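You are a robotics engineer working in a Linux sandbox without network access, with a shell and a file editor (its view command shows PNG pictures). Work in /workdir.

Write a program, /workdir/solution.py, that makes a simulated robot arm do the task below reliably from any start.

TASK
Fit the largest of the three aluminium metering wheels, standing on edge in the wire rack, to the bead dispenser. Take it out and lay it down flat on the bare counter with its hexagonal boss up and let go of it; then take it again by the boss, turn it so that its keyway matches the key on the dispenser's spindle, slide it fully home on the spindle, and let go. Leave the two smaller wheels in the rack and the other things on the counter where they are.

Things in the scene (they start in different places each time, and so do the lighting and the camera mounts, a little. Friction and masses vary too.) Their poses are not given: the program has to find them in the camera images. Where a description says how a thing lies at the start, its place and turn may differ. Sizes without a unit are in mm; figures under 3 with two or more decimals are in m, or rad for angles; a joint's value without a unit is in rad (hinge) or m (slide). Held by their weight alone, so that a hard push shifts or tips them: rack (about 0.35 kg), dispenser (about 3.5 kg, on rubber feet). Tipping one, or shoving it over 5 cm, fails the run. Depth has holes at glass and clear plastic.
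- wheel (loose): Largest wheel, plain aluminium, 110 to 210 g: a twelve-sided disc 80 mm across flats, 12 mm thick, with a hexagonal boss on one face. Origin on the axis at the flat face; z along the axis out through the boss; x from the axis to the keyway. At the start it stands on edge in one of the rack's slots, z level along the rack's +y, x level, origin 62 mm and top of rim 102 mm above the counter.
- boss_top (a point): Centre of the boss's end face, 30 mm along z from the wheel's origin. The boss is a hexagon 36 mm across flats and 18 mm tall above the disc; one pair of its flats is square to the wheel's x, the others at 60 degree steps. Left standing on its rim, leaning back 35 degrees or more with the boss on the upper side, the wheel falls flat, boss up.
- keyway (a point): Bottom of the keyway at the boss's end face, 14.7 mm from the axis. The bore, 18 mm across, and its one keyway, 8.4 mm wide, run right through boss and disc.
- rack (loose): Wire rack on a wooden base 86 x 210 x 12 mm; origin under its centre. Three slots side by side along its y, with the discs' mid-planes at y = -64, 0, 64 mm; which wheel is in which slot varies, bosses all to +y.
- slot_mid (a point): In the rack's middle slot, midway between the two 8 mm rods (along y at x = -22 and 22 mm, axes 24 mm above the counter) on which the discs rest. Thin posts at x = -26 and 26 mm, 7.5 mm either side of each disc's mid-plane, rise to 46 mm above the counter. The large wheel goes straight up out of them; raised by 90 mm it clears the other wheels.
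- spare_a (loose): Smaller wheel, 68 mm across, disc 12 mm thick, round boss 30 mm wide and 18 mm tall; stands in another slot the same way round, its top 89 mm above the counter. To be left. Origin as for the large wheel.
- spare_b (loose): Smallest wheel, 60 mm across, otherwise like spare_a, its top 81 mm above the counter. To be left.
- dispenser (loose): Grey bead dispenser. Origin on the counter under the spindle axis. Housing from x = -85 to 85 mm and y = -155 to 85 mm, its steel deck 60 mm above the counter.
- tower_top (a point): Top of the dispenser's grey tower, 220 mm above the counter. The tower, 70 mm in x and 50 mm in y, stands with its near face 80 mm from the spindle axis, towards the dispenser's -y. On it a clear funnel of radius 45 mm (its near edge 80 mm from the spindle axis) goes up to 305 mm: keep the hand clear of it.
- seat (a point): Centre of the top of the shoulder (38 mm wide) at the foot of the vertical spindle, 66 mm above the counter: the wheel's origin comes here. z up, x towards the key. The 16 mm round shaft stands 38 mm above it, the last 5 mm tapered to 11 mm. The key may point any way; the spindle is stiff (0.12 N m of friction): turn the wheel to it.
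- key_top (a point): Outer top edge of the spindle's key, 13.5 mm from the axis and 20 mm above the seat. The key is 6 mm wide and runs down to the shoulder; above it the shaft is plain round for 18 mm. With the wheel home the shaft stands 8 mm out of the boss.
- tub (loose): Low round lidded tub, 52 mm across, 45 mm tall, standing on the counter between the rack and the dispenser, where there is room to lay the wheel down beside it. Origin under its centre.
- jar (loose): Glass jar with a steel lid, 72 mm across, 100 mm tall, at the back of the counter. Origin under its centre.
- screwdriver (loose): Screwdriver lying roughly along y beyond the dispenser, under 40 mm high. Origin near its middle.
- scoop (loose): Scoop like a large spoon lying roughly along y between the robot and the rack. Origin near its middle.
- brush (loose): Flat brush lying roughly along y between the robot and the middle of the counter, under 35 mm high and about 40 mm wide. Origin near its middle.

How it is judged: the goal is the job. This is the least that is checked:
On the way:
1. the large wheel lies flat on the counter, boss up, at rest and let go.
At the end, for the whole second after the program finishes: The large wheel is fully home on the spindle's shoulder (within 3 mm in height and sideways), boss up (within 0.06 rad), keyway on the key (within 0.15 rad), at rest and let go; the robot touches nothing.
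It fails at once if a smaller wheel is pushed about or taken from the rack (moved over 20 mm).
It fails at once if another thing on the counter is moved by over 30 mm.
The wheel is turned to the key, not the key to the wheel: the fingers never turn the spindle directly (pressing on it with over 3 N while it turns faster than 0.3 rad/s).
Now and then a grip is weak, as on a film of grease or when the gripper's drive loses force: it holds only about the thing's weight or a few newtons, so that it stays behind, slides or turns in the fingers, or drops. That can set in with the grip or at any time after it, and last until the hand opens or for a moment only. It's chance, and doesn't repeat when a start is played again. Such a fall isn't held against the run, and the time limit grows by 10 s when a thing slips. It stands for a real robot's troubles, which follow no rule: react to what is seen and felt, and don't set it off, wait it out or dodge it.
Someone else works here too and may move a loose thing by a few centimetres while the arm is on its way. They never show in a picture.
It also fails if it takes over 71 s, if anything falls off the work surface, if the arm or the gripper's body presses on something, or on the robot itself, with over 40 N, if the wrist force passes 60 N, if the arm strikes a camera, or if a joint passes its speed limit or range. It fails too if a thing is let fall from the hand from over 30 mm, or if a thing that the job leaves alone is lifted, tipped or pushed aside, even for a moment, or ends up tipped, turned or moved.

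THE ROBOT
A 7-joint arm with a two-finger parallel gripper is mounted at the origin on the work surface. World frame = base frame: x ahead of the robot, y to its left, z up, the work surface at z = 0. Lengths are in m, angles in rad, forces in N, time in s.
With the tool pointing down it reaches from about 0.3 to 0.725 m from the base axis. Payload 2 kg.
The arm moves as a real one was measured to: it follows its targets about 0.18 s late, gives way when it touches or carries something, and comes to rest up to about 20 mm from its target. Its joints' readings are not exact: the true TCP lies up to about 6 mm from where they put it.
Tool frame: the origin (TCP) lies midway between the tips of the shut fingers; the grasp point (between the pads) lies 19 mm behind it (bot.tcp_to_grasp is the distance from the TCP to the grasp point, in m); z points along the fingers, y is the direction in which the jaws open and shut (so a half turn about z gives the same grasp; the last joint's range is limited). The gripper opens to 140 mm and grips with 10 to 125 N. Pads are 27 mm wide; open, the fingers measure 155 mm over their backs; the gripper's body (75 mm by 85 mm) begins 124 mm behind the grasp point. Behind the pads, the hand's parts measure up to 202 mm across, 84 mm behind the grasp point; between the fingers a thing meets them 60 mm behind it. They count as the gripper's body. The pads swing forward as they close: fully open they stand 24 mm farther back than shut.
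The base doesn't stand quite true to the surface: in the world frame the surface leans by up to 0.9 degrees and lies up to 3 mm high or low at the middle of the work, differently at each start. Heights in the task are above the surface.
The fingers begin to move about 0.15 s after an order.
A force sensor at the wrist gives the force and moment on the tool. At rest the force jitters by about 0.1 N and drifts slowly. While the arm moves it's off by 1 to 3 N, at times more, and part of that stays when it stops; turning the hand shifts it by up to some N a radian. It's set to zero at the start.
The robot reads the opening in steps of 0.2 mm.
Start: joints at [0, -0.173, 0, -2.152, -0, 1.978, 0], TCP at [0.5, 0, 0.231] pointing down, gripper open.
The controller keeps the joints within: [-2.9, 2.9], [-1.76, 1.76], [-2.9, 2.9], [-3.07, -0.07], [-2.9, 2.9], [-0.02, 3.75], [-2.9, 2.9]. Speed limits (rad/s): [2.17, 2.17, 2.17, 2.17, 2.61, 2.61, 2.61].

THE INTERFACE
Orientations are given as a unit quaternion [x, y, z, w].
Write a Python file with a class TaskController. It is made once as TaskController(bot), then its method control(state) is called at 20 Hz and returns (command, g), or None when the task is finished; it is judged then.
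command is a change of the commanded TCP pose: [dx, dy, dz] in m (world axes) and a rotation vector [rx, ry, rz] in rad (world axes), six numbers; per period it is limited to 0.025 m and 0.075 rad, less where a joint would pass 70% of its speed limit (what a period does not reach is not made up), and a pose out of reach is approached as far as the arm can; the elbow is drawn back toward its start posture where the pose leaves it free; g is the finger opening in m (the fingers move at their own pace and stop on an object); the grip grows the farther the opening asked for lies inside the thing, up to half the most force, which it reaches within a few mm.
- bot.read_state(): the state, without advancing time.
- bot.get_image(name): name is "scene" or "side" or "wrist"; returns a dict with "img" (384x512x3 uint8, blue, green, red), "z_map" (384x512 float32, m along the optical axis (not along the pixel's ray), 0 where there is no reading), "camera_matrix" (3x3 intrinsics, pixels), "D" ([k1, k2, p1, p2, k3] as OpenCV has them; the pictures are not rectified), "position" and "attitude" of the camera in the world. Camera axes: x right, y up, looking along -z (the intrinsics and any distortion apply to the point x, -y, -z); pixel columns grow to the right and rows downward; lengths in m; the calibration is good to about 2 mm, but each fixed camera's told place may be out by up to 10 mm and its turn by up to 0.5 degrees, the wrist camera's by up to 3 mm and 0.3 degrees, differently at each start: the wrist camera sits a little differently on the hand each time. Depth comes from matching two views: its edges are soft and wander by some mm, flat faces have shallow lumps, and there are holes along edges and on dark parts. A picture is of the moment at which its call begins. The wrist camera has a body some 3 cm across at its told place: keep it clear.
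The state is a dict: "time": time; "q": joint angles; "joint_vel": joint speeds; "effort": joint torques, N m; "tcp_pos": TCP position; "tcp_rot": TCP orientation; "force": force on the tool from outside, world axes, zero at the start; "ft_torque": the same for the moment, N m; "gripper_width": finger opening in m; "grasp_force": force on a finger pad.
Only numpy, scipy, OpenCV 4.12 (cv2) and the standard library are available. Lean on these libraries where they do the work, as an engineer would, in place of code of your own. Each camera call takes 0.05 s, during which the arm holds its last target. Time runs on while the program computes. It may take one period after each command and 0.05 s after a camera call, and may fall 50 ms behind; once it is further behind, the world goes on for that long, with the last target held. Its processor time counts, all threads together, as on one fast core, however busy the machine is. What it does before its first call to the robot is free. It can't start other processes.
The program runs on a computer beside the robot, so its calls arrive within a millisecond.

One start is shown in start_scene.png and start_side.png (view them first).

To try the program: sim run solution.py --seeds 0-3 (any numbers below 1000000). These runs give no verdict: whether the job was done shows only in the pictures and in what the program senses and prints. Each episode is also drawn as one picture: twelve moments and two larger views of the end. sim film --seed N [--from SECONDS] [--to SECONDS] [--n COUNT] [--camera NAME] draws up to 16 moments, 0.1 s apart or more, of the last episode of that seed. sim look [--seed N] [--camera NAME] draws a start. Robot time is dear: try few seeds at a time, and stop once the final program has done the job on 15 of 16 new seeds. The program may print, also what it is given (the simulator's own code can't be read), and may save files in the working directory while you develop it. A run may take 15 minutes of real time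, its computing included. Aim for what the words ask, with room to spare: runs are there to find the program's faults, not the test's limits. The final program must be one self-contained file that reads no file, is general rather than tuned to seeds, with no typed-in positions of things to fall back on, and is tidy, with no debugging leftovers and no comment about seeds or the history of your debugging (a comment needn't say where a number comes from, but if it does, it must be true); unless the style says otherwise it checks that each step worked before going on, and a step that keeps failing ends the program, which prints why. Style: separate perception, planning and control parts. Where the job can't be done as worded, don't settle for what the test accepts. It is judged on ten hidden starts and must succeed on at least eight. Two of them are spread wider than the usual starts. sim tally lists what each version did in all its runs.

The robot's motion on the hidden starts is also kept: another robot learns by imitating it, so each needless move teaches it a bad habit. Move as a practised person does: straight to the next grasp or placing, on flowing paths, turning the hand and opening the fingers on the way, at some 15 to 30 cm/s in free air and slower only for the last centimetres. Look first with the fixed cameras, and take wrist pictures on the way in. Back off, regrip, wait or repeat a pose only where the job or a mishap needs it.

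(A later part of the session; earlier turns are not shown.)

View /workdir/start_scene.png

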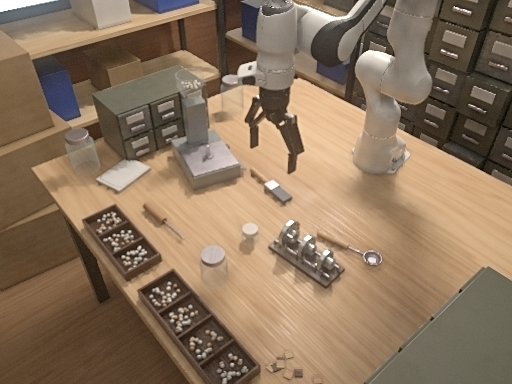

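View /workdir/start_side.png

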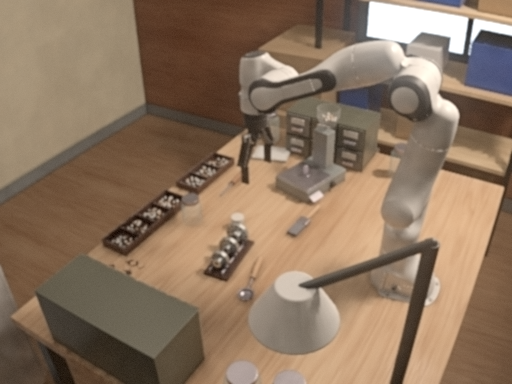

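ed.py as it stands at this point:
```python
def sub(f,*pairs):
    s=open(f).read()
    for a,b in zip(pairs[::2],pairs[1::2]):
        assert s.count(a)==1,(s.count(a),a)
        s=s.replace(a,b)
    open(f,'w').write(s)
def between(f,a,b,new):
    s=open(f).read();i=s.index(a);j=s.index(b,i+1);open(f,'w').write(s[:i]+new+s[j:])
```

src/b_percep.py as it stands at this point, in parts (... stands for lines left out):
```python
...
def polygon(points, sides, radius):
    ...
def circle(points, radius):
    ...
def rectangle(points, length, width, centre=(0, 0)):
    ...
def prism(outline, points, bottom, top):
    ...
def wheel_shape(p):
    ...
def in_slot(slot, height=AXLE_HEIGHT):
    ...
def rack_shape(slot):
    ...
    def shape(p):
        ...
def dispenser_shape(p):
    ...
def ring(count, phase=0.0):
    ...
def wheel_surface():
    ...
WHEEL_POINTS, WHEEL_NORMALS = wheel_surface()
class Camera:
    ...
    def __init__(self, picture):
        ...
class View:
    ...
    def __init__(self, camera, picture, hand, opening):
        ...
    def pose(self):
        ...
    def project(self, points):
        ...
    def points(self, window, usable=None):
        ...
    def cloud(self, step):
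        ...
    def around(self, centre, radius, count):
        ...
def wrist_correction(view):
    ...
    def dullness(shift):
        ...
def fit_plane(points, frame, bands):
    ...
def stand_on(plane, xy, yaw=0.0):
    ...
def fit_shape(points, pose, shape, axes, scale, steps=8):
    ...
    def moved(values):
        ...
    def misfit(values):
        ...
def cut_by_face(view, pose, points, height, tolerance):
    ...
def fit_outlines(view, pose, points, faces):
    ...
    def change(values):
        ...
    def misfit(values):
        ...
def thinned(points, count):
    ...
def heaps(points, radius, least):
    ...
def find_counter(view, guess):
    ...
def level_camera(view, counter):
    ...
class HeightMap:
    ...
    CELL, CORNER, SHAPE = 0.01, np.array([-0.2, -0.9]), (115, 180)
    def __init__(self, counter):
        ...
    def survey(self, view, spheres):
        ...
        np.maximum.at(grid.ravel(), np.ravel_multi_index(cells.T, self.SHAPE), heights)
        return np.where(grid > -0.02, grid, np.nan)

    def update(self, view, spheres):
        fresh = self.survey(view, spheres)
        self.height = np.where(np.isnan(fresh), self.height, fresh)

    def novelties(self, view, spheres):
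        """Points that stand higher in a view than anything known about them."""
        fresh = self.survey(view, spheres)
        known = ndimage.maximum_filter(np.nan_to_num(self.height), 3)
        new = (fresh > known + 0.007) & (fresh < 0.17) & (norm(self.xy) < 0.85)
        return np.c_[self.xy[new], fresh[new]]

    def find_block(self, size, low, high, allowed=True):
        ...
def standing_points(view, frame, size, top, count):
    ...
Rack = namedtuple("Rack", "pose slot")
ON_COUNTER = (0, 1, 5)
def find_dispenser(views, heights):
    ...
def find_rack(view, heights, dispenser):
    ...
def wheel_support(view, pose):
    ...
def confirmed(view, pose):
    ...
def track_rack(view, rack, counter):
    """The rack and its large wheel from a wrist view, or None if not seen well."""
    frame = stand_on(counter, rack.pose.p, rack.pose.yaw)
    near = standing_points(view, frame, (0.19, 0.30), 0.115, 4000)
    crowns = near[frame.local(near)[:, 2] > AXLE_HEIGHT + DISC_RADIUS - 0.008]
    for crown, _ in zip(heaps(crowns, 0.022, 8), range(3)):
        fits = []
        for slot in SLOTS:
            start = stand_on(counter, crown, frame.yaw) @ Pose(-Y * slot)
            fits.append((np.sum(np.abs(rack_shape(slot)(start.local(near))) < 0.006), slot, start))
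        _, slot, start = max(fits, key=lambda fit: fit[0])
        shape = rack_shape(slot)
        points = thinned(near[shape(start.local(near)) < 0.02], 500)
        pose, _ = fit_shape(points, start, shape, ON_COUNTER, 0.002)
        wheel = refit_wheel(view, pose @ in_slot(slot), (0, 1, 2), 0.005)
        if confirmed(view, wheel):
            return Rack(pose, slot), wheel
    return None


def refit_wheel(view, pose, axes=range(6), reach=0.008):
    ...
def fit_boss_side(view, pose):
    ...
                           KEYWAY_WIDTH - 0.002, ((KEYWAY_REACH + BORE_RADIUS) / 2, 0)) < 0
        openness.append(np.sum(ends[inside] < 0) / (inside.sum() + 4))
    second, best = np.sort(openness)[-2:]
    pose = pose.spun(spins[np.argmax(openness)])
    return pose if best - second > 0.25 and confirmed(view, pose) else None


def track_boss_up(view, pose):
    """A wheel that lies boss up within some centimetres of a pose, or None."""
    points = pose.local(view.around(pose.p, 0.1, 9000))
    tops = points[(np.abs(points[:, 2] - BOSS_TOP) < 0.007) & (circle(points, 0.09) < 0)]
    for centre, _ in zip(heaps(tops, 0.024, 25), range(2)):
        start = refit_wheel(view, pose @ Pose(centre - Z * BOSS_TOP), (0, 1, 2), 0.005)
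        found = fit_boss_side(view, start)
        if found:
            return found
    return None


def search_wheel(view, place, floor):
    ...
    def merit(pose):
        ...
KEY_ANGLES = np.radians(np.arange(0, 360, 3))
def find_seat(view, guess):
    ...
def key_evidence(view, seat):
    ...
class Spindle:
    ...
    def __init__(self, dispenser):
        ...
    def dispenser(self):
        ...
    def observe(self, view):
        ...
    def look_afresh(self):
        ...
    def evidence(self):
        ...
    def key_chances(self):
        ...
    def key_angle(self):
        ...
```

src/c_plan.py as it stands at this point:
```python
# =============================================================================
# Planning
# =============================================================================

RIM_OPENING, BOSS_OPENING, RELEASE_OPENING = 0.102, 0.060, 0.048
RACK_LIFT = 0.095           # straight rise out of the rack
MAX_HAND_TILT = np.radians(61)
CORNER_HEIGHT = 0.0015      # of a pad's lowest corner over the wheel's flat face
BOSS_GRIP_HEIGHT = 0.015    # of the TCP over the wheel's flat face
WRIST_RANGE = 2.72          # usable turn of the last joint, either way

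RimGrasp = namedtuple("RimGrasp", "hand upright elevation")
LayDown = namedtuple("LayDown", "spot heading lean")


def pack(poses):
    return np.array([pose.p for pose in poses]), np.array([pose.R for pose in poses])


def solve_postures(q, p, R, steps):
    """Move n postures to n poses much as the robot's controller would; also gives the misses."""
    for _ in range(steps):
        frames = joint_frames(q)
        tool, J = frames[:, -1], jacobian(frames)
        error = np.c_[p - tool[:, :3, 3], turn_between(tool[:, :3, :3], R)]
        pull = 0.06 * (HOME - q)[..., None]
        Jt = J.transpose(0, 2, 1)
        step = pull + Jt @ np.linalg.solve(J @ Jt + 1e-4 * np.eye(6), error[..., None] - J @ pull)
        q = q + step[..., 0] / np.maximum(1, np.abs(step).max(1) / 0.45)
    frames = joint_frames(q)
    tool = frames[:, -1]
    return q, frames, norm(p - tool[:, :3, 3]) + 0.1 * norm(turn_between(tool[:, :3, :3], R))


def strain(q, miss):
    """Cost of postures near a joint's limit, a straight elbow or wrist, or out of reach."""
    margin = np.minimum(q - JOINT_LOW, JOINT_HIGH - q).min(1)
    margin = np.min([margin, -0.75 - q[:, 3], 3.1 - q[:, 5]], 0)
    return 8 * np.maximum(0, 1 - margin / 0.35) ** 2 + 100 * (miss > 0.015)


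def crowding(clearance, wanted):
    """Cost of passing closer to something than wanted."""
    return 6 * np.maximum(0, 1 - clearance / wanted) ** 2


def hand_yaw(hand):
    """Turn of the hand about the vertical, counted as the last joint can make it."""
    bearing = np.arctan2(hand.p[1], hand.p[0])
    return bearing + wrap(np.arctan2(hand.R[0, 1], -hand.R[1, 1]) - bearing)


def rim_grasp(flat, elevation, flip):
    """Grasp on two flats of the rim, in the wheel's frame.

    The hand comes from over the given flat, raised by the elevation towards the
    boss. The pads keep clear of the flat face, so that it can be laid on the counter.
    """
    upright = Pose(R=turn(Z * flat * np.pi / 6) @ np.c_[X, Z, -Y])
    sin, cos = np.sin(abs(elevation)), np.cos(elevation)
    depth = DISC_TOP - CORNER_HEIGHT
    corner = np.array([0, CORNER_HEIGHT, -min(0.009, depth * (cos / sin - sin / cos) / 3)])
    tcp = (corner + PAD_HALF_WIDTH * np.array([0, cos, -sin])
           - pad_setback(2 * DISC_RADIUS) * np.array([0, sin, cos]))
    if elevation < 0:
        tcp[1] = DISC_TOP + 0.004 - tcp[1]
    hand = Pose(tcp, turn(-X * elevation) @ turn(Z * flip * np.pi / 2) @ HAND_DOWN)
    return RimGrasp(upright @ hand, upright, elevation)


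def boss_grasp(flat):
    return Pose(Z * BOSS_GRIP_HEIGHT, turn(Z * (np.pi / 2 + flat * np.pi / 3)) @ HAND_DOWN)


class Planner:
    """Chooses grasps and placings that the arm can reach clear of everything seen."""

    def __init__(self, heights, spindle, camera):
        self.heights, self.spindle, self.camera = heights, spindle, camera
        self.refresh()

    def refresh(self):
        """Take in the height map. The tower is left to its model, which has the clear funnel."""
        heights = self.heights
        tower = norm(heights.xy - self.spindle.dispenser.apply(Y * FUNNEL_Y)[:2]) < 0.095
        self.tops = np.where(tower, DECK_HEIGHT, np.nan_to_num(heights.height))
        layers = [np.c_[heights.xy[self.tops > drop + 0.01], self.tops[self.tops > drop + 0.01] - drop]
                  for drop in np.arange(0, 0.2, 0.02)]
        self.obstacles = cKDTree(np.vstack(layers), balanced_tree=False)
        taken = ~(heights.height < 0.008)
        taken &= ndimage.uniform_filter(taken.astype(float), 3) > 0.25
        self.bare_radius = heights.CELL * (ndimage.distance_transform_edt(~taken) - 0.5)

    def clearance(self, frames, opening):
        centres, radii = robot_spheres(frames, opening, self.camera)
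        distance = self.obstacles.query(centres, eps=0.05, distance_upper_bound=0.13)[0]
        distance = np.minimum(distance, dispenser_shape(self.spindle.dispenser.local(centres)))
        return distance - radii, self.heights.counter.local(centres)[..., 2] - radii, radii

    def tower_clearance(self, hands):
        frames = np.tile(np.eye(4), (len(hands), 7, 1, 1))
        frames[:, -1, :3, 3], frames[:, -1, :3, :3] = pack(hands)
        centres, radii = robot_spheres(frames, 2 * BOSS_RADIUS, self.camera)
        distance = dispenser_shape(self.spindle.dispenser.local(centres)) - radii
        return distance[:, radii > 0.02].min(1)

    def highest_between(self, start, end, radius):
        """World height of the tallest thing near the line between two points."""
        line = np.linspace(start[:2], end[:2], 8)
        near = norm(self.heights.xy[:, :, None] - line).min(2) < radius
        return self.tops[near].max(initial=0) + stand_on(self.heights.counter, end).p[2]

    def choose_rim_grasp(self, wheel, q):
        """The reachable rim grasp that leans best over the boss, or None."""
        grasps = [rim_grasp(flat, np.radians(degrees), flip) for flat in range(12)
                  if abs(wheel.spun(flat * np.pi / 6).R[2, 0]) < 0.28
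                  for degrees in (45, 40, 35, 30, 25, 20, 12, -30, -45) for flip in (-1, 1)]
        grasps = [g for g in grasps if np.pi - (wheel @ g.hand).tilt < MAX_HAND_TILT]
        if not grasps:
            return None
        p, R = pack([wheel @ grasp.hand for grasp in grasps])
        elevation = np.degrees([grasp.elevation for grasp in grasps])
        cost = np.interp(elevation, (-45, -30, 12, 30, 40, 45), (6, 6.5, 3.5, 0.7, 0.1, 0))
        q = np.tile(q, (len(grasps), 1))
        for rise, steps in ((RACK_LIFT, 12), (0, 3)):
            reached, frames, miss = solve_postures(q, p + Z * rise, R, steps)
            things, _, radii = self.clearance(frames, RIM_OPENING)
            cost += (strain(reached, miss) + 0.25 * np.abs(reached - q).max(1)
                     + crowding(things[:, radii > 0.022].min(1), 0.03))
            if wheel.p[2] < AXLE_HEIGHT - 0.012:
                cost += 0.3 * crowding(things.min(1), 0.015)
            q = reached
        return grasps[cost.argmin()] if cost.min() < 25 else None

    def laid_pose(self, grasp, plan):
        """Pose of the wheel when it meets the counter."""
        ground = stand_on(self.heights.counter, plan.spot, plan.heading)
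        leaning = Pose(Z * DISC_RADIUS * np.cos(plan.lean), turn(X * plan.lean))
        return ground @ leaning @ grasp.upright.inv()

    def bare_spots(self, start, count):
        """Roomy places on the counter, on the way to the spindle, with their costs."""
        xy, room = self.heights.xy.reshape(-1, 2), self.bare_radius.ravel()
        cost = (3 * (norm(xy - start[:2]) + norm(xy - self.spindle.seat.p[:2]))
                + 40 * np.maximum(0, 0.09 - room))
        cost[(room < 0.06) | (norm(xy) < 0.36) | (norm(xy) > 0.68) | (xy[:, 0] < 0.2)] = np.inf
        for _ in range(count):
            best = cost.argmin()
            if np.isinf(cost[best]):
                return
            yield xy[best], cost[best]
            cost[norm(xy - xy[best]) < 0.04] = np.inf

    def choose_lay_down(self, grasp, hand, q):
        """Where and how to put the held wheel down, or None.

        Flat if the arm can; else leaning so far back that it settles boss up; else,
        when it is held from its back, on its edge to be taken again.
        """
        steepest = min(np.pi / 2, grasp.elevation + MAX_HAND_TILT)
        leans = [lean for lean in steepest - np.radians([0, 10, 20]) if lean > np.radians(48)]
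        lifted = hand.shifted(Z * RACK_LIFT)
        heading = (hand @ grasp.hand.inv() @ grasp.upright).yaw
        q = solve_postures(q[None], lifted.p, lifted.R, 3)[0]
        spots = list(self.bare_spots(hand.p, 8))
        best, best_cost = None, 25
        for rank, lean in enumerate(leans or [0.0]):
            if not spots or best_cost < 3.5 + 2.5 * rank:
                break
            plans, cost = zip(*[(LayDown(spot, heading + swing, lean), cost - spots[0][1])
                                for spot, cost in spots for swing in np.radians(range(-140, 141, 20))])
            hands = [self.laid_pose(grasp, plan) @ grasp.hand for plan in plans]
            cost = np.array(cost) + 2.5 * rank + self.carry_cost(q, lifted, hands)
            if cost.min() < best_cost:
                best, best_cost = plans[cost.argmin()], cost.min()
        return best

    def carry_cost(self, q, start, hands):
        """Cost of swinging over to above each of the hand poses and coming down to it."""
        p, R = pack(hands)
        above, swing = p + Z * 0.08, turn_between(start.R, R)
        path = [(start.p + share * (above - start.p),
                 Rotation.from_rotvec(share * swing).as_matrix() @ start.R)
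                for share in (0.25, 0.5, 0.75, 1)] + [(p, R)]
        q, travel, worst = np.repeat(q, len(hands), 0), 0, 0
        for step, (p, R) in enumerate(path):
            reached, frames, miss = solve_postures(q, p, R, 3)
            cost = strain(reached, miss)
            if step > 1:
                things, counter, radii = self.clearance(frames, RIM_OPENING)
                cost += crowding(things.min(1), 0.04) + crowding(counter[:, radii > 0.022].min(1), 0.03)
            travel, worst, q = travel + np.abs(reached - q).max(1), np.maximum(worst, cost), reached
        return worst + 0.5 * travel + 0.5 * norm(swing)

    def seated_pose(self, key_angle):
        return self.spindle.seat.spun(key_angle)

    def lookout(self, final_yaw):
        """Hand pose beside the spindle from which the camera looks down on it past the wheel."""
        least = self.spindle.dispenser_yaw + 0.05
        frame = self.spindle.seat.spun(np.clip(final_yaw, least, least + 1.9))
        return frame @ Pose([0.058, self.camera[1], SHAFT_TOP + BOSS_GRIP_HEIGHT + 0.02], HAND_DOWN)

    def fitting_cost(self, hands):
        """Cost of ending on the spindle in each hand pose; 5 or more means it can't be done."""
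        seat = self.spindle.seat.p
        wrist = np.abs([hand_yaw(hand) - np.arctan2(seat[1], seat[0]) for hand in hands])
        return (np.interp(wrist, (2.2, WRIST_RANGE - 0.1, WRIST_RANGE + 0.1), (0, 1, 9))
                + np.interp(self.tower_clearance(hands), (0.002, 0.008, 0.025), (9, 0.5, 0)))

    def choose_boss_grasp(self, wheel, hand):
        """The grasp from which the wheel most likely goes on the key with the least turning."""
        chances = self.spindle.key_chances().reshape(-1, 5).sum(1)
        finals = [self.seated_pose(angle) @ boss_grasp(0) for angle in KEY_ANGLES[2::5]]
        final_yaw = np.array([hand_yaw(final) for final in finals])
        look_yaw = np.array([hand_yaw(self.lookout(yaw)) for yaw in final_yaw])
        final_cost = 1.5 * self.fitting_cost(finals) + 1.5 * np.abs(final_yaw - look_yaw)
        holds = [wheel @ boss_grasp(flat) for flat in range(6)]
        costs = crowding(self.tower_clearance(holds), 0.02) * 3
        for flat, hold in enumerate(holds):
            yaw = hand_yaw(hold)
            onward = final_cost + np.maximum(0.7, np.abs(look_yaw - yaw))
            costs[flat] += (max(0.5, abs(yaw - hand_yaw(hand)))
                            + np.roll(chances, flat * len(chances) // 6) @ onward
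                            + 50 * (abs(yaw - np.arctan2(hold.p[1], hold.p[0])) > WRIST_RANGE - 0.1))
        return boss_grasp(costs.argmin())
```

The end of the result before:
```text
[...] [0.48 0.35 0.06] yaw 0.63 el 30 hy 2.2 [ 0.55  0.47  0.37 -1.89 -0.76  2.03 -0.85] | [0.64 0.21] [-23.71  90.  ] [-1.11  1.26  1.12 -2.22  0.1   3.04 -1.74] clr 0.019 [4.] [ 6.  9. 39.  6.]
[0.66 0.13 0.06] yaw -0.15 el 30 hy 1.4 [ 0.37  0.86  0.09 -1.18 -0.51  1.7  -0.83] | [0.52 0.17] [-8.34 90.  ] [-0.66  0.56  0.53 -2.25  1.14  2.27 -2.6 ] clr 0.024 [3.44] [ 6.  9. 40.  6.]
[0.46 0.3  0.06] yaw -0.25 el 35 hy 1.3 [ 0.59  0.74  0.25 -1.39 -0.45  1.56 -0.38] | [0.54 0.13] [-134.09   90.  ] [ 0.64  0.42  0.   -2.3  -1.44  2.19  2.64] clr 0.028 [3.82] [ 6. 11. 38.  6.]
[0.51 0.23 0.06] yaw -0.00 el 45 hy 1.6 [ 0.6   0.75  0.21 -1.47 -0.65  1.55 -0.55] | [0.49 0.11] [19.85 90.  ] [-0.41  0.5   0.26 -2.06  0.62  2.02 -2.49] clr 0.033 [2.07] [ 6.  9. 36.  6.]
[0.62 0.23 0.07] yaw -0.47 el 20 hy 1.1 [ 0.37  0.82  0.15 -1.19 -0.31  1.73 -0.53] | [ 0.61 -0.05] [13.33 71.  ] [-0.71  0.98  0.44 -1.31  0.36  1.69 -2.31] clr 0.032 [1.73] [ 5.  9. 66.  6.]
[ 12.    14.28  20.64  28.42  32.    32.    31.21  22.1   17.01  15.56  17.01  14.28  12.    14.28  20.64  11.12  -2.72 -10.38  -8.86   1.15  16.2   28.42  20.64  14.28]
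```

```bash
cd /workdir; python3 - <<'E'
from ed import *
sub('src/b_percep.py','''        fits = []
        for slot in SLOTS:
            start = stand_on(counter, crown, frame.yaw) @ Pose(-Y * slot)
            fits.append((np.sum(np.abs(rack_shape(slot)(start.local(near))) < 0.006), slot, start))
        _, slot, start = max(fits, key=lambda fit: fit[0])
''','''        guesses = [Rack(stand_on(counter, crown, frame.yaw + flip) @ Pose(-Y * slot), slot)
                   for flip in (0, np.pi) for slot in SLOTS]
        start, slot = max(guesses, key=lambda guess: np.sum(
            np.abs(rack_shape(guess.slot)(guess.pose.local(thinned(near, 900)))) < 0.006))
''')
E
cat > src/e_task.py <<'E'
# =============================================================================
# The task
# =============================================================================

MAX_MISHAPS = 5
GRIP_DEPTH = 0.012          # how far inside the wheel the fingers are sent
TOUCH_FORCE = 4.5


class Mishap(Exception):
    """A step went wrong; the wheel has to be looked for and taken again."""


class Failure(Exception):
    """The job cannot be finished."""


class TaskController:
    """Runs the job as a generator that yields once per control period."""

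    def __init__(self, bot):
        self.bot = bot
        self.arm = Arm(bot.read_state())
        self.cameras = {}
        self.picture_time = -np.inf
        self.counter = self.heights = self.planner = self.spindle = self.rack = None
        self.wheel = None               # last known pose of the large wheel
        self.in_rack = True
        self.laid = False
        self.job = self.run()

    def control(self, state):
        self.arm.sense(state)
        try:
            next(self.job)
        except StopIteration:
            return None
        return self.arm.command(), self.arm.opening

    def say(self, message):
        print(f"{self.arm.time:5.1f} s  {message}")

    def run(self):
        try:
            self.survey()
            for _ in range(MAX_MISHAPS):
                try:
                    yield from self.do_job()
                    self.say("done: the wheel is home on the spindle")
                    return
                except Mishap as mishap:
                    self.say(f"mishap: {mishap}")
                    yield from self.find_wheel_again()
            raise Failure("steps keep going wrong")
        except Failure as failure:
            self.say(f"giving up: {failure}")

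    def do_job(self):
        while not self.laid or self.wheel.tilt > 0.6:
            grasp = yield from self.take_by_rim()
            yield from self.lay_down(grasp)
        grasp = yield from self.take_by_boss()
        grasp = yield from self.carry_to_spindle(grasp)
        for _ in range(3):
            if (yield from self.slide_home(grasp)):
                yield from self.let_go_on_spindle(grasp)
                return
            self.say("the wheel did not go on; looking again")
            grasp = yield from self.carry_to_spindle(grasp)
        raise Failure("the wheel does not go on the spindle")

    # ---- looking ------------------------------------------------------------

    def look(self, name="wrist"):
        arm = self.arm
        arm.sense(self.bot.read_state())
        picture = self.bot.get_image(name)
        if name not in self.cameras:
            self.cameras[name] = Camera(picture)
        view = View(self.cameras[name], picture, arm.pose, arm.width)
        arm.sense(self.bot.read_state())
        self.picture_time = arm.time
        return view

    def picture_due(self, interval=0.25):
        return self.arm.time - self.picture_time > interval - PERIOD / 2

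    def own_spheres(self):
        centres, radii = robot_spheres(joint_frames(self.arm.q[None]), self.arm.width, self.eye)
        return centres[0], radii

    def survey(self):
        side, scene, wrist = (self.look(name) for name in ("side", "scene", "wrist"))
        wrist.camera.correction = wrist_correction(wrist)
        self.eye = wrist.hand.local(wrist.pose.p)
        self.counter = find_counter(wrist, Pose(wrist.hand.p * [1, 1, 0]))
        self.heights = HeightMap(self.counter)
        for view in (side, scene):
            view.camera.correction = level_camera(view, self.counter)
        for view in (side, scene, wrist):
            self.heights.update(view, self.own_spheres())
        dispenser = find_dispenser((scene, side), self.heights)
        self.rack = find_rack(scene, self.heights, dispenser)
        self.wheel = self.rack.pose @ in_slot(self.rack.slot)
        self.spindle = Spindle(dispenser)
        self.spindle.observe(wrist)
        self.planner = Planner(self.heights, self.spindle, self.eye)

    def sight_wheel(self, view):
        """The wheel near where it is thought to be, or None."""
        if self.in_rack:
            found = track_rack(view, self.rack, find_counter(view, self.counter))
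            if found:
                self.rack = found[0]
            return found and found[1]
        wheel = refit_wheel(view, self.wheel, range(5))
        return wheel if confirmed(view, wheel) else None

    def floor(self, points):
        """Which points belong to the counter or the dispenser."""
        return ((self.counter.local(points)[:, 2] < 0.005)
                | (dispenser_shape(self.spindle.dispenser.local(points)) < 0.004))

    def hunt(self, view):
        """The wheel wherever it lies in a wrist view, or None."""
        self.in_rack = not self.laid
        wheel = self.sight_wheel(view) if self.in_rack else None
        if wheel:
            return wheel
        self.in_rack = False
        places = list(heaps(self.heights.novelties(view, self.own_spheres()), 0.04, 5))[:3]
        for place in places + [self.wheel.p]:
            wheel = search_wheel(view, place, self.floor)
            if wheel:
                return wheel
        return None

    def find_wheel_again(self):
        """Open the hand, rise over where the wheel was, and look for it."""
        arm = self.arm
        yield from self.open_to(min(RIM_OPENING, arm.width + 0.02))
        place = self.wheel.p
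        for attempt in range(3):
            top = self.planner.highest_between(arm.pose.p, place, 0.09) + 0.05
            perch = self.planner.perch(place, arm.pose, top)
            rise = Leg(arm.pose.shifted(Z * max(0, perch.p[2] - arm.pose.p[2])), 0.18)
            yield from self.follow([rise, Leg(perch)])
            if self.planner.tower_clearance([perch])[0] > 0.035:
                yield from self.open_to(RIM_OPENING)
            for _ in range(2):
                yield from self.wait(0.2)
                wheel = self.hunt(self.look())
                if wheel:
                    self.wheel = wheel
                    self.laid |= wheel.tilt < 0.08 and self.counter.local(wheel.p)[2] < 0.006
                    return
            new = np.vstack([self.heights.novelties(self.look(name), self.own_spheres())
                             for name in ("scene", "side")])
            places = list(heaps(new, 0.04, 8))
            if len(places) <= attempt:
                break
            place = places[attempt]
        raise Failure("the wheel cannot be found")

    # ---- moving -------------------------------------------------------------

    def wait(self, seconds, until=lambda: False):
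        end = self.arm.time + seconds
        while self.arm.time < end and not until():
            yield

    def follow(self, legs):
        self.arm.route.legs = legs
        while not self.arm.route.finished:
            yield

    def head_for(self, goal, speed=FAST):
        """Aim the route at a goal, turning the way the last joint allows; True once there."""
        lead = self.arm.route.lead
        swing = hand_yaw(goal) - hand_yaw(lead)
        gap = twist(lead, goal)
        if abs(swing) > 2.6:
            goal = Pose((lead.p + goal.p) / 2, turn(Z * swing / 2) @ lead.R)
        if norm(gap) > 1e-6:
            self.arm.route.legs = [Leg(goal, speed)]
        return norm(gap[:3]) < 0.004 and norm(gap[3:]) < 0.05

    def near(self, goal, distance, angle=0.03):
        gap = twist(self.arm.pose, goal)
        return norm(gap[:3]) < distance and norm(gap[3:]) < angle

    def open_to(self, opening):
        self.arm.opening = opening
        yield from self.wait(1.0, lambda: self.arm.width > opening - 0.009)

    def close_on(self, width):
        arm = self.arm
        arm.opening = width - GRIP_DEPTH

        def gripped():
            return abs(arm.width - width) < 0.003 and arm.squeeze > 20

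        yield from self.wait(1.2, gripped)
        if abs(arm.width - width) > 0.004:
            raise Mishap(f"the fingers closed to {arm.width * 1000:.0f} mm, not on the flats")

    def check_hold(self, hand_in_wheel):
        if self.arm.width < self.arm.opening + GRIP_DEPTH / 3:
            raise Mishap("the wheel slipped out of the fingers")
        self.wheel = self.arm.pose @ hand_in_wheel.inv()

    def lower_until_touch(self, goal, hand_in_wheel, speed=SLOW):
        """Lower the held wheel towards a goal; True if it met something first."""
        arm = self.arm
        arm.route.legs.append(Leg(goal, speed))
        free, pressed = arm.force[2], 0
        while not arm.route.finished:
            yield
            self.check_hold(hand_in_wheel)
            push = arm.force[2] - free
            free += 0.1 * push * (push < 1)
            pressed = pressed + 1 if push > TOUCH_FORCE else 0
            if pressed > 1:
                arm.route.halt_at(arm.pose)
                return True
        return False

    def reach_for_wheel(self, choose, sight, rise, opening):
        """Come over the wheel and down to a grasp, following it in wrist pictures.

        choose(moved) gives the hand's pose in the wheel's frame, sight(view) the wheel's.
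        """
        arm = self.arm
        planned_for, seen_at, arrived_at = self.wheel, -np.inf, None
        hand_in_wheel, descending = choose(False), False
        while True:
            goal = self.wheel @ hand_in_wheel
            if self.picture_due() and not self.near(goal, 0.015, 0.2):
                wheel = sight(self.look())
                if wheel:
                    descending &= norm(wheel.p - self.wheel.p) < 0.006
                    self.wheel, seen_at = wheel, arm.time
                    change = twist(planned_for, wheel)
                    moved = norm(change[:3]) > 0.025 or norm(change[3:]) > 0.3
                    planned_for = wheel if moved else planned_for
                    hand_in_wheel = choose(moved)
                    goal = wheel @ hand_in_wheel
            hover = goal.shifted(Z * rise)
            if arm.pose.p[2] > goal.p[2] + 0.6 * rise:
                arm.opening = opening
            if descending:
                self.head_for(goal, NEAR)
                if self.near(goal, 0.002) or arm.route.idle * PERIOD > 1.2:
                    return
                if arm.force[2] - free > 12:
                    arm.route.halt_at(arm.pose)
                    raise Mishap("the fingers met something on the way down")
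            elif self.head_for(hover):
                arrived_at, free = arrived_at or arm.time, arm.force[2]
                descending = arm.time - seen_at < 0.45 and self.near(hover, 0.45 * rise, 0.2)
                if arm.time - max(arrived_at, seen_at) > 1.5 or arm.time - arrived_at > 6:
                    raise Mishap("the wheel is not where it was expected")
            yield

    # ---- steps --------------------------------------------------------------

    def take_by_rim(self):
        grasp = None

        def choose(moved):
            nonlocal grasp
            if moved or grasp is None:
                grasp = self.planner.choose_rim_grasp(self.wheel, self.arm.q)
            if grasp is None:
                raise Failure("the wheel's rim cannot be reached where it lies")
            return grasp.hand

        def sight(view):
            self.spindle.observe(view)
            return self.sight_wheel(view)

        yield from self.reach_for_wheel(choose, sight, 0.085, RIM_OPENING)
        return grasp

    def lay_down(self, grasp):
        """Close on the rim, lift the wheel out, swing it over and leave it on the counter."""
        arm, planner = self.arm, self.planner
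        arm.opening = 2 * DISC_RADIUS - GRIP_DEPTH
        yield
        self.heights.add(self.look("side"), self.own_spheres())
        planner.refresh()
        yield
        plan = planner.choose_lay_down(grasp, arm.pose, arm.q)
        if plan is None:
            raise Failure("there is no room to lay the wheel down")
        yield from self.close_on(2 * DISC_RADIUS)
        self.say("holding the wheel by its rim")

        self.in_rack = False
        hold, laid = grasp.hand, planner.laid_pose(grasp, plan)
        top = planner.highest_between(0.3 * self.wheel.p + 0.7 * laid.p, laid.p, 0.06)
        arm.route.legs = [Leg(arm.route.lead.shifted(Z * 0.015), NEAR),
                          Leg(arm.route.lead.shifted(Z * RACK_LIFT), 0.2),
                          Leg((laid @ hold).shifted(Z * (top + 0.055)), FAST, 1.0)]
        while arm.route.legs:
            yield
            hold = self.watch_rim_hold(hold)
        goal = planner.landing(laid @ grasp.hand, hold)
        arm.route.legs = [Leg(goal.shifted(Z * 0.012), 0.14)]
        while arm.route.legs:
            yield
            self.check_hold(hold)
        if not (yield from self.lower_until_touch(goal.shifted(-Z * 0.025), hold)):
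            raise Mishap("the wheel did not meet the counter")
        yield from self.open_to(RIM_OPENING)

        arm.route.legs = [Leg(arm.pose.shifted(Z * 0.03), 0.15)]
        if self.wheel.tilt < 0.9:
            self.wheel, self.laid = planner.settled(self.wheel), True
        while arm.route.legs:
            yield

    def watch_rim_hold(self, hold):
        """The hand's pose in the wheel's frame, updated if the wheel has shifted in the fingers."""
        self.check_hold(hold)
        if self.picture_due(0.4):
            view = self.look()
            expected = view.hand @ hold.inv()
            wheel = refit_wheel(view, expected, reach=0.012)
            if confirmed(view, wheel):
                change = twist(expected, wheel)
                if norm(change[:3]) > 0.003 or norm(change[3:]) > 0.05:
                    return wheel.inv() @ view.hand
        return hold

    def take_by_boss(self):
        arm, grasp, sighted = self.arm, None, False
        upright = Pose(self.wheel.apply(Z * BOSS_GRIP_HEIGHT), turn(Z * hand_yaw(arm.pose)) @ HAND_DOWN)

        def choose(moved):
            nonlocal grasp
            if not sighted:
                return self.wheel.inv() @ upright
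            if moved or grasp is None:
                grasp = self.planner.choose_boss_grasp(self.wheel, arm.pose)
            return grasp

        def sight(view):
            nonlocal sighted
            self.spindle.observe(view)
            wheel = track_boss_up(view, self.wheel)
            sighted |= wheel is not None
            return wheel

        yield from self.reach_for_wheel(choose, sight, 0.055, BOSS_OPENING)
        yield from self.close_on(2 * BOSS_RADIUS)
        self.say("holding the wheel by its boss")
        return squared_hold(grasp, self.wheel.inv() @ arm.pose)

    def carry_to_spindle(self, hold):
        """Bring the wheel beside the spindle, measuring both on the way; gives the hold."""
        arm, planner, spindle = self.arm, self.planner, self.spindle
        spindle.look_afresh()
        final_yaw = hand_yaw(planner.seated_pose(spindle.key_angle()) @ hold)
        goal = planner.lookout(final_yaw)
        top = planner.highest_between(arm.pose.p, (arm.pose.p + goal.p) / 2, 0.06)
        on_spindle = norm((self.wheel.p - spindle.seat.p)[:2]) < 0.08
        height = goal.p[2] + 0.01 if on_spindle else max(top + 0.045, goal.p[2] - 0.04)
        arm.route.legs = [Leg(Pose([*arm.pose.p[:2], height], arm.pose.R), NEAR if on_spindle else 0.2)]
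        while arm.route.legs:
            yield
            self.check_hold(hold)

        holds, deadline = deque([hold], 4), arm.time + 7
        while not (self.head_for(planner.lookout(final_yaw), 0.2) and len(spindle.close) >= 3):
            if arm.time > deadline:
                raise Failure("the spindle cannot be seen")
            yield
            self.check_hold(hold)
            if self.picture_due(0.1 if self.near(goal, 0.06, 0.5) else 0.25):
                view = self.look()
                spindle.observe(view)
                wheel = fit_boss_side(view, view.hand @ hold.inv())
                if wheel:
                    holds.append(squared_hold(hold, wheel.inv() @ view.hand))
                    hold = agreed(holds)
        if planner.fitting_cost([planner.seated_pose(spindle.key_angle()) @ hold])[0] > 5:
            yield from self.put_back(hold)
            raise Mishap("the hand cannot turn to the key from this grasp")
        return hold

    def put_back(self, hold):
        """Set the wheel, held by its boss, down on the counter."""
        arm = self.arm
        spot = next(self.planner.bare_spots(arm.pose.p, 1), None)
        if spot is None:
            raise Failure("there is no room to set the wheel down")
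        goal = stand_on(self.counter, spot[0], self.wheel.yaw) @ hold
        arm.route.legs = [Leg(Pose([*goal.p[:2], arm.route.lead.p[2]], goal.R)),
                          Leg(goal.shifted(Z * 0.012), 0.16)]
        while arm.route.legs:
            yield
        yield from self.lower_until_touch(goal.shifted(-Z * 0.025), hold)

    def slide_home(self, hold):
        """Turn the wheel to the key over the spindle and lower it; True once it is home."""
        arm, seat = self.arm, self.spindle.seat
        home = self.planner.seated_pose(self.spindle.key_angle())

        def hand_at(height, spin=0.0):
            return home.spun(spin) @ Pose(Z * height) @ hold

        def height():
            return seat.local(self.wheel.p)[2]

        while not self.head_for(hand_at(SHAFT_TOP + 0.016), 0.12):
            yield
            self.check_hold(hold)
        entry = hand_at(SHAFT_TOP + 0.005)
        arm.route.legs.append(Leg(entry, SLOW))
        while arm.route.legs or (norm((arm.pose.p - entry.p)[:2]) > 0.002 and arm.route.idle < 24):
            yield
            self.check_hold(hold)

        yield from self.lower_until_touch(hand_at(-0.02), hold)
        if abs(height() - KEY_TOP) < 0.006:
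            self.say("the wheel rests on the key; feeling for the keyway")
            resting = height()
            arm.trimmed_axes[2] = 0
            arm.route.legs = [Leg(hand_at(resting - 0.005, spin), SLOW, 0.25)
                              for spin in (0, 0.16, -0.16, -0.3, 0.3)]
            while not arm.route.finished and height() > resting - 0.0025:
                yield
                self.check_hold(hold)
            arm.trimmed_axes[2] = 1
            home = home.spun((home.inv() @ self.wheel).yaw)
            arm.route.halt_at(hand_at(height()))
            yield from self.wait(0.15)
            yield from self.lower_until_touch(hand_at(-0.02), hold)
        return height() < 0.004

    def let_go_on_spindle(self, hold):
        arm, seat = self.arm, self.spindle.seat
        yield from self.open_to(RELEASE_OPENING)
        yield from self.follow([Leg(arm.pose.shifted(seat.R[:, 2] * 0.05), 0.13)])
        yield from self.wait(0.15)
        wheel = track_boss_up(self.look(), seat)
        if wheel is None or norm(wheel.p - seat.p) > 0.004:
            raise Mishap("the wheel is not seen home on the spindle")
E
python3 - <<'E'
from ed import *
sub('src/b_percep.py','''    def novelties(''','''    def add(self, view, spheres):
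        """Take in things that have been moved to new places."""
        fresh = self.survey(view, spheres)
        known = ndimage.maximum_filter(np.nan_to_num(self.height), 3)
        self.height = np.where((fresh > known + 0.015) & (fresh < 0.12), fresh, self.height)

    def novelties(''','''def track_boss_up(''','''def squared_hold(nominal, seen):
    """A hold on the boss as seen, but centred and squared by the jaws."""
    seen, wheel = seen.inv(), nominal.inv()
    pitch = turn_between(wheel.R, seen.R)[1]
    return Pose(seen.p * [1, 0, 1], turn(Y * pitch) @ wheel.R).inv()


def agreed(poses):
    """Mean of those of some measured poses that agree with the latest."""
    poses = [pose for pose in poses if norm(pose.p - poses[-1].p) < 0.002
             and norm(turn_between(pose.R, poses[-1].R)) < 0.03]
    return Pose(np.mean([pose.p for pose in poses], 0),
                Rotation.from_matrix([pose.R for pose in poses]).mean().as_matrix())


def track_boss_up(''')
sub('src/c_plan.py','''    def seated_pose(''','''    def landing(self, hand, hold):
        """The hand pose, moved up or down, at which the wheel as now held meets the counter."""
        rim = ring(12, np.pi / 12) * DISC_RADIUS / np.cos(np.pi / 12)
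        tip = -pad_setback(2 * DISC_RADIUS)
        parts = np.vstack([hold.local(rim), [[PAD_HALF_WIDTH, 0, tip], [-PAD_HALF_WIDTH, 0, tip]]])
        return hand.shifted(-Z * self.heights.counter.local(hand.apply(parts))[:, 2].min())

    def settled(self, wheel):
        """Where a wheel let go leaning on its rim comes to lie."""
        counter = self.heights.counter
        axis = np.cross(wheel.R[:, 2], counter.R[:, 2])
        level = turn(axis * np.arcsin(min(1, norm(axis))) / max(norm(axis), 1e-9))
        return Pose(stand_on(counter, wheel.p).p, level @ wheel.R)

    def perch(self, place, hand, least_height):
        """An upright hand pose, clear of the tower, from which the camera looks down on a place."""
        bearing = np.arctan2(place[1], place[0])
        yaws = bearing + np.linspace(-2.4, 2.4, 25)
        over = Pose([place[0], place[1], np.clip(least_height, 0.16, 0.26)])
        hands = [over.spun(yaw) @ Pose(X * 0.05, HAND_DOWN) for yaw in yaws]
        return hands[np.argmin(np.abs(yaws - hand_yaw(hand))
                               + crowding(self.tower_clearance(hands), 0.04))]

    def seated_pose(''')
E
cat > src/z_dbg.py <<'E'

import pickle,time as _t
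_Base=TaskController
class TaskController(_Base):
    def __init__(s,bot):
        super().__init__(bot);s.log=[];s.pics=[];s.phase='';np.set_printoptions(precision=1,suppress=True,linewidth=200)
    def stack(s):
        g=s.job;n=[]
        while g is not None: n.append(g.__name__);g=g.gi_yieldfrom
        return '/'.join(n[1:]).replace('do_job/','')
    def look(s,name='wrist'):
        v=super().look(name)
        s.pics.append(dict(t=s.arm.time,name=name,phase=s.phase,img=v.image,depth=v.depth,pose=(v.pose.p,v.pose.R),hand=(v.hand.p,v.hand.R),opening=v.opening,K=v.camera.matrix,D=v.camera.distortion,wheel=s.wheel and (s.wheel.p,s.wheel.R),seat=s.spindle and (s.spindle.seat.p,s.spindle.seat.R)))
        return v
    def survey(s):
        super().survey();P=s.planner;f=P.choose_lay_down;g=P.choose_boss_grasp
        def a(grasp,*k):
            r=f(grasp,*k);s.say(f'  slot {s.rack.slot} wheel {s.wheel.p*1e3} el {np.degrees(grasp.elevation):.0f} plan {r and (r.spot*1e3,np.degrees(r[1:]))}');return r
        def b(w,h):
            r=g(w,h);s.say(f'  key {np.degrees(s.spindle.key_angle()):.0f} ev {s.spindle.evidence().max():.0f} yaw now {hand_yaw(h):.2f} grasp {hand_yaw(w@r):.2f} final {hand_yaw(P.seated_pose(s.spindle.key_angle())@r):.2f}');return r
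        P.choose_lay_down=a;P.choose_boss_grasp=b
    def lower_until_touch(s,*a,**k):
        r=yield from super().lower_until_touch(*a,**k)
        h=s.planner.seated_pose(s.spindle.key_angle()).inv()@s.wheel
        s.say(f'  touch {r} F {s.arm.force} '+(f'rel seat {h.p*1e3} yaw {h.yaw:.3f} tilt {h.tilt:.3f} key {np.degrees(s.spindle.key_angle()):.1f}' if norm(h.p)<.06 else f'h {s.counter.local(s.wheel.p)[2]*1e3:.1f} tilt {s.wheel.tilt:.3f}'));return r
    def fault(s,r):return r
    def control(s,st):
        r=None
        try:
            r=super().control(st)
            if r is not None:
                s.phase=s.stack();a=s.arm;s.log.append((st,s.phase,a.route.history[-1].p,a.route.history[-5].p,a.trim.copy(),a.opening));r=s.fault(r)
            return r
        finally:
            if r is None:
                n='d/r%d.pkl'%(_t.time_ns()//1000%10**8);pickle.dump((s.log,s.pics),open(n,'wb'));print(n)
E
cat > mk.sh <<'E'
cat src/a_base.py src/b_percep.py src/c_plan.py src/d_control.py src/e_task.py > solution.py; cat solution.py src/z_dbg.py > dev.py
E
sh mk.sh; time sim run dev.py --seeds 0-1
```

```text
seed 0: ran (20.57 s, 0.53 s of it while the program computed)
  peaks (forces smoothed over 0.04 s; joint_speed as a share of its limit): {'wrist_N': 6.01, 'joint_speed': 0.61}
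  printed:
      3.9 s    slot 0.0 wheel [474.2 236.5  66.2] el 45 plan (array([585., 105.]), array([ 4.4, 90. ]))
      5.1 s  holding the wheel by its rim
      8.7 s    touch True F [-2.2 -2.3  4.6] h 0.5 tilt 0.015
      9.5 s    key -142 ev 6910 yaw now 1.65 grasp 1.67 final -0.91
     12.4 s  holding the wheel by its boss
     17.9 s    touch True F [-0.8  0.4  3.7] rel seat [-0.8  0.4 -0. ] yaw -0.003 tilt 0.003 key -147.7
     19.2 s  done: the wheel is home on the spindle
    d/r33466438.pkl
seed 1: ran (22.06 s, 0.46 s of it while the program computed)
  peaks (forces smoothed over 0.04 s; joint_speed as a share of its limit): {'wrist_N': 7.73, 'joint_speed': 0.65}
  printed:
      4.2 s    slot 0.0 wheel [475.2 347.9  61.5] el 30 plan (array([545., 155.]), array([-4., 90.]))
      5.4 s  holding the wheel by its rim
      9.1 s    touch True F [-3.7 -2.3  4.3] h -0.5 tilt 0.001
     10.2 s    key -16 ev 571 yaw now 1.51 grasp 0.42 final 0.25
     13.8 s  holding the wheel by its boss
     19.4 s    touch True F [-1.3 -0.1  5.2] rel seat [-0.   0.5 -0.2] yaw -0.001 tilt 0.004 key -14.0
     20.7 s  done: the wheel is home on the spindle
    d/r38689998.pkl
seed 0 drawn, picture: /workdir/pics/film_14_0.png
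seed 1 drawn, picture: /workdir/pics/film_14_1.png
2 run

real	0m35.418s
user	0m0.025s
sys	0m0.000s
```

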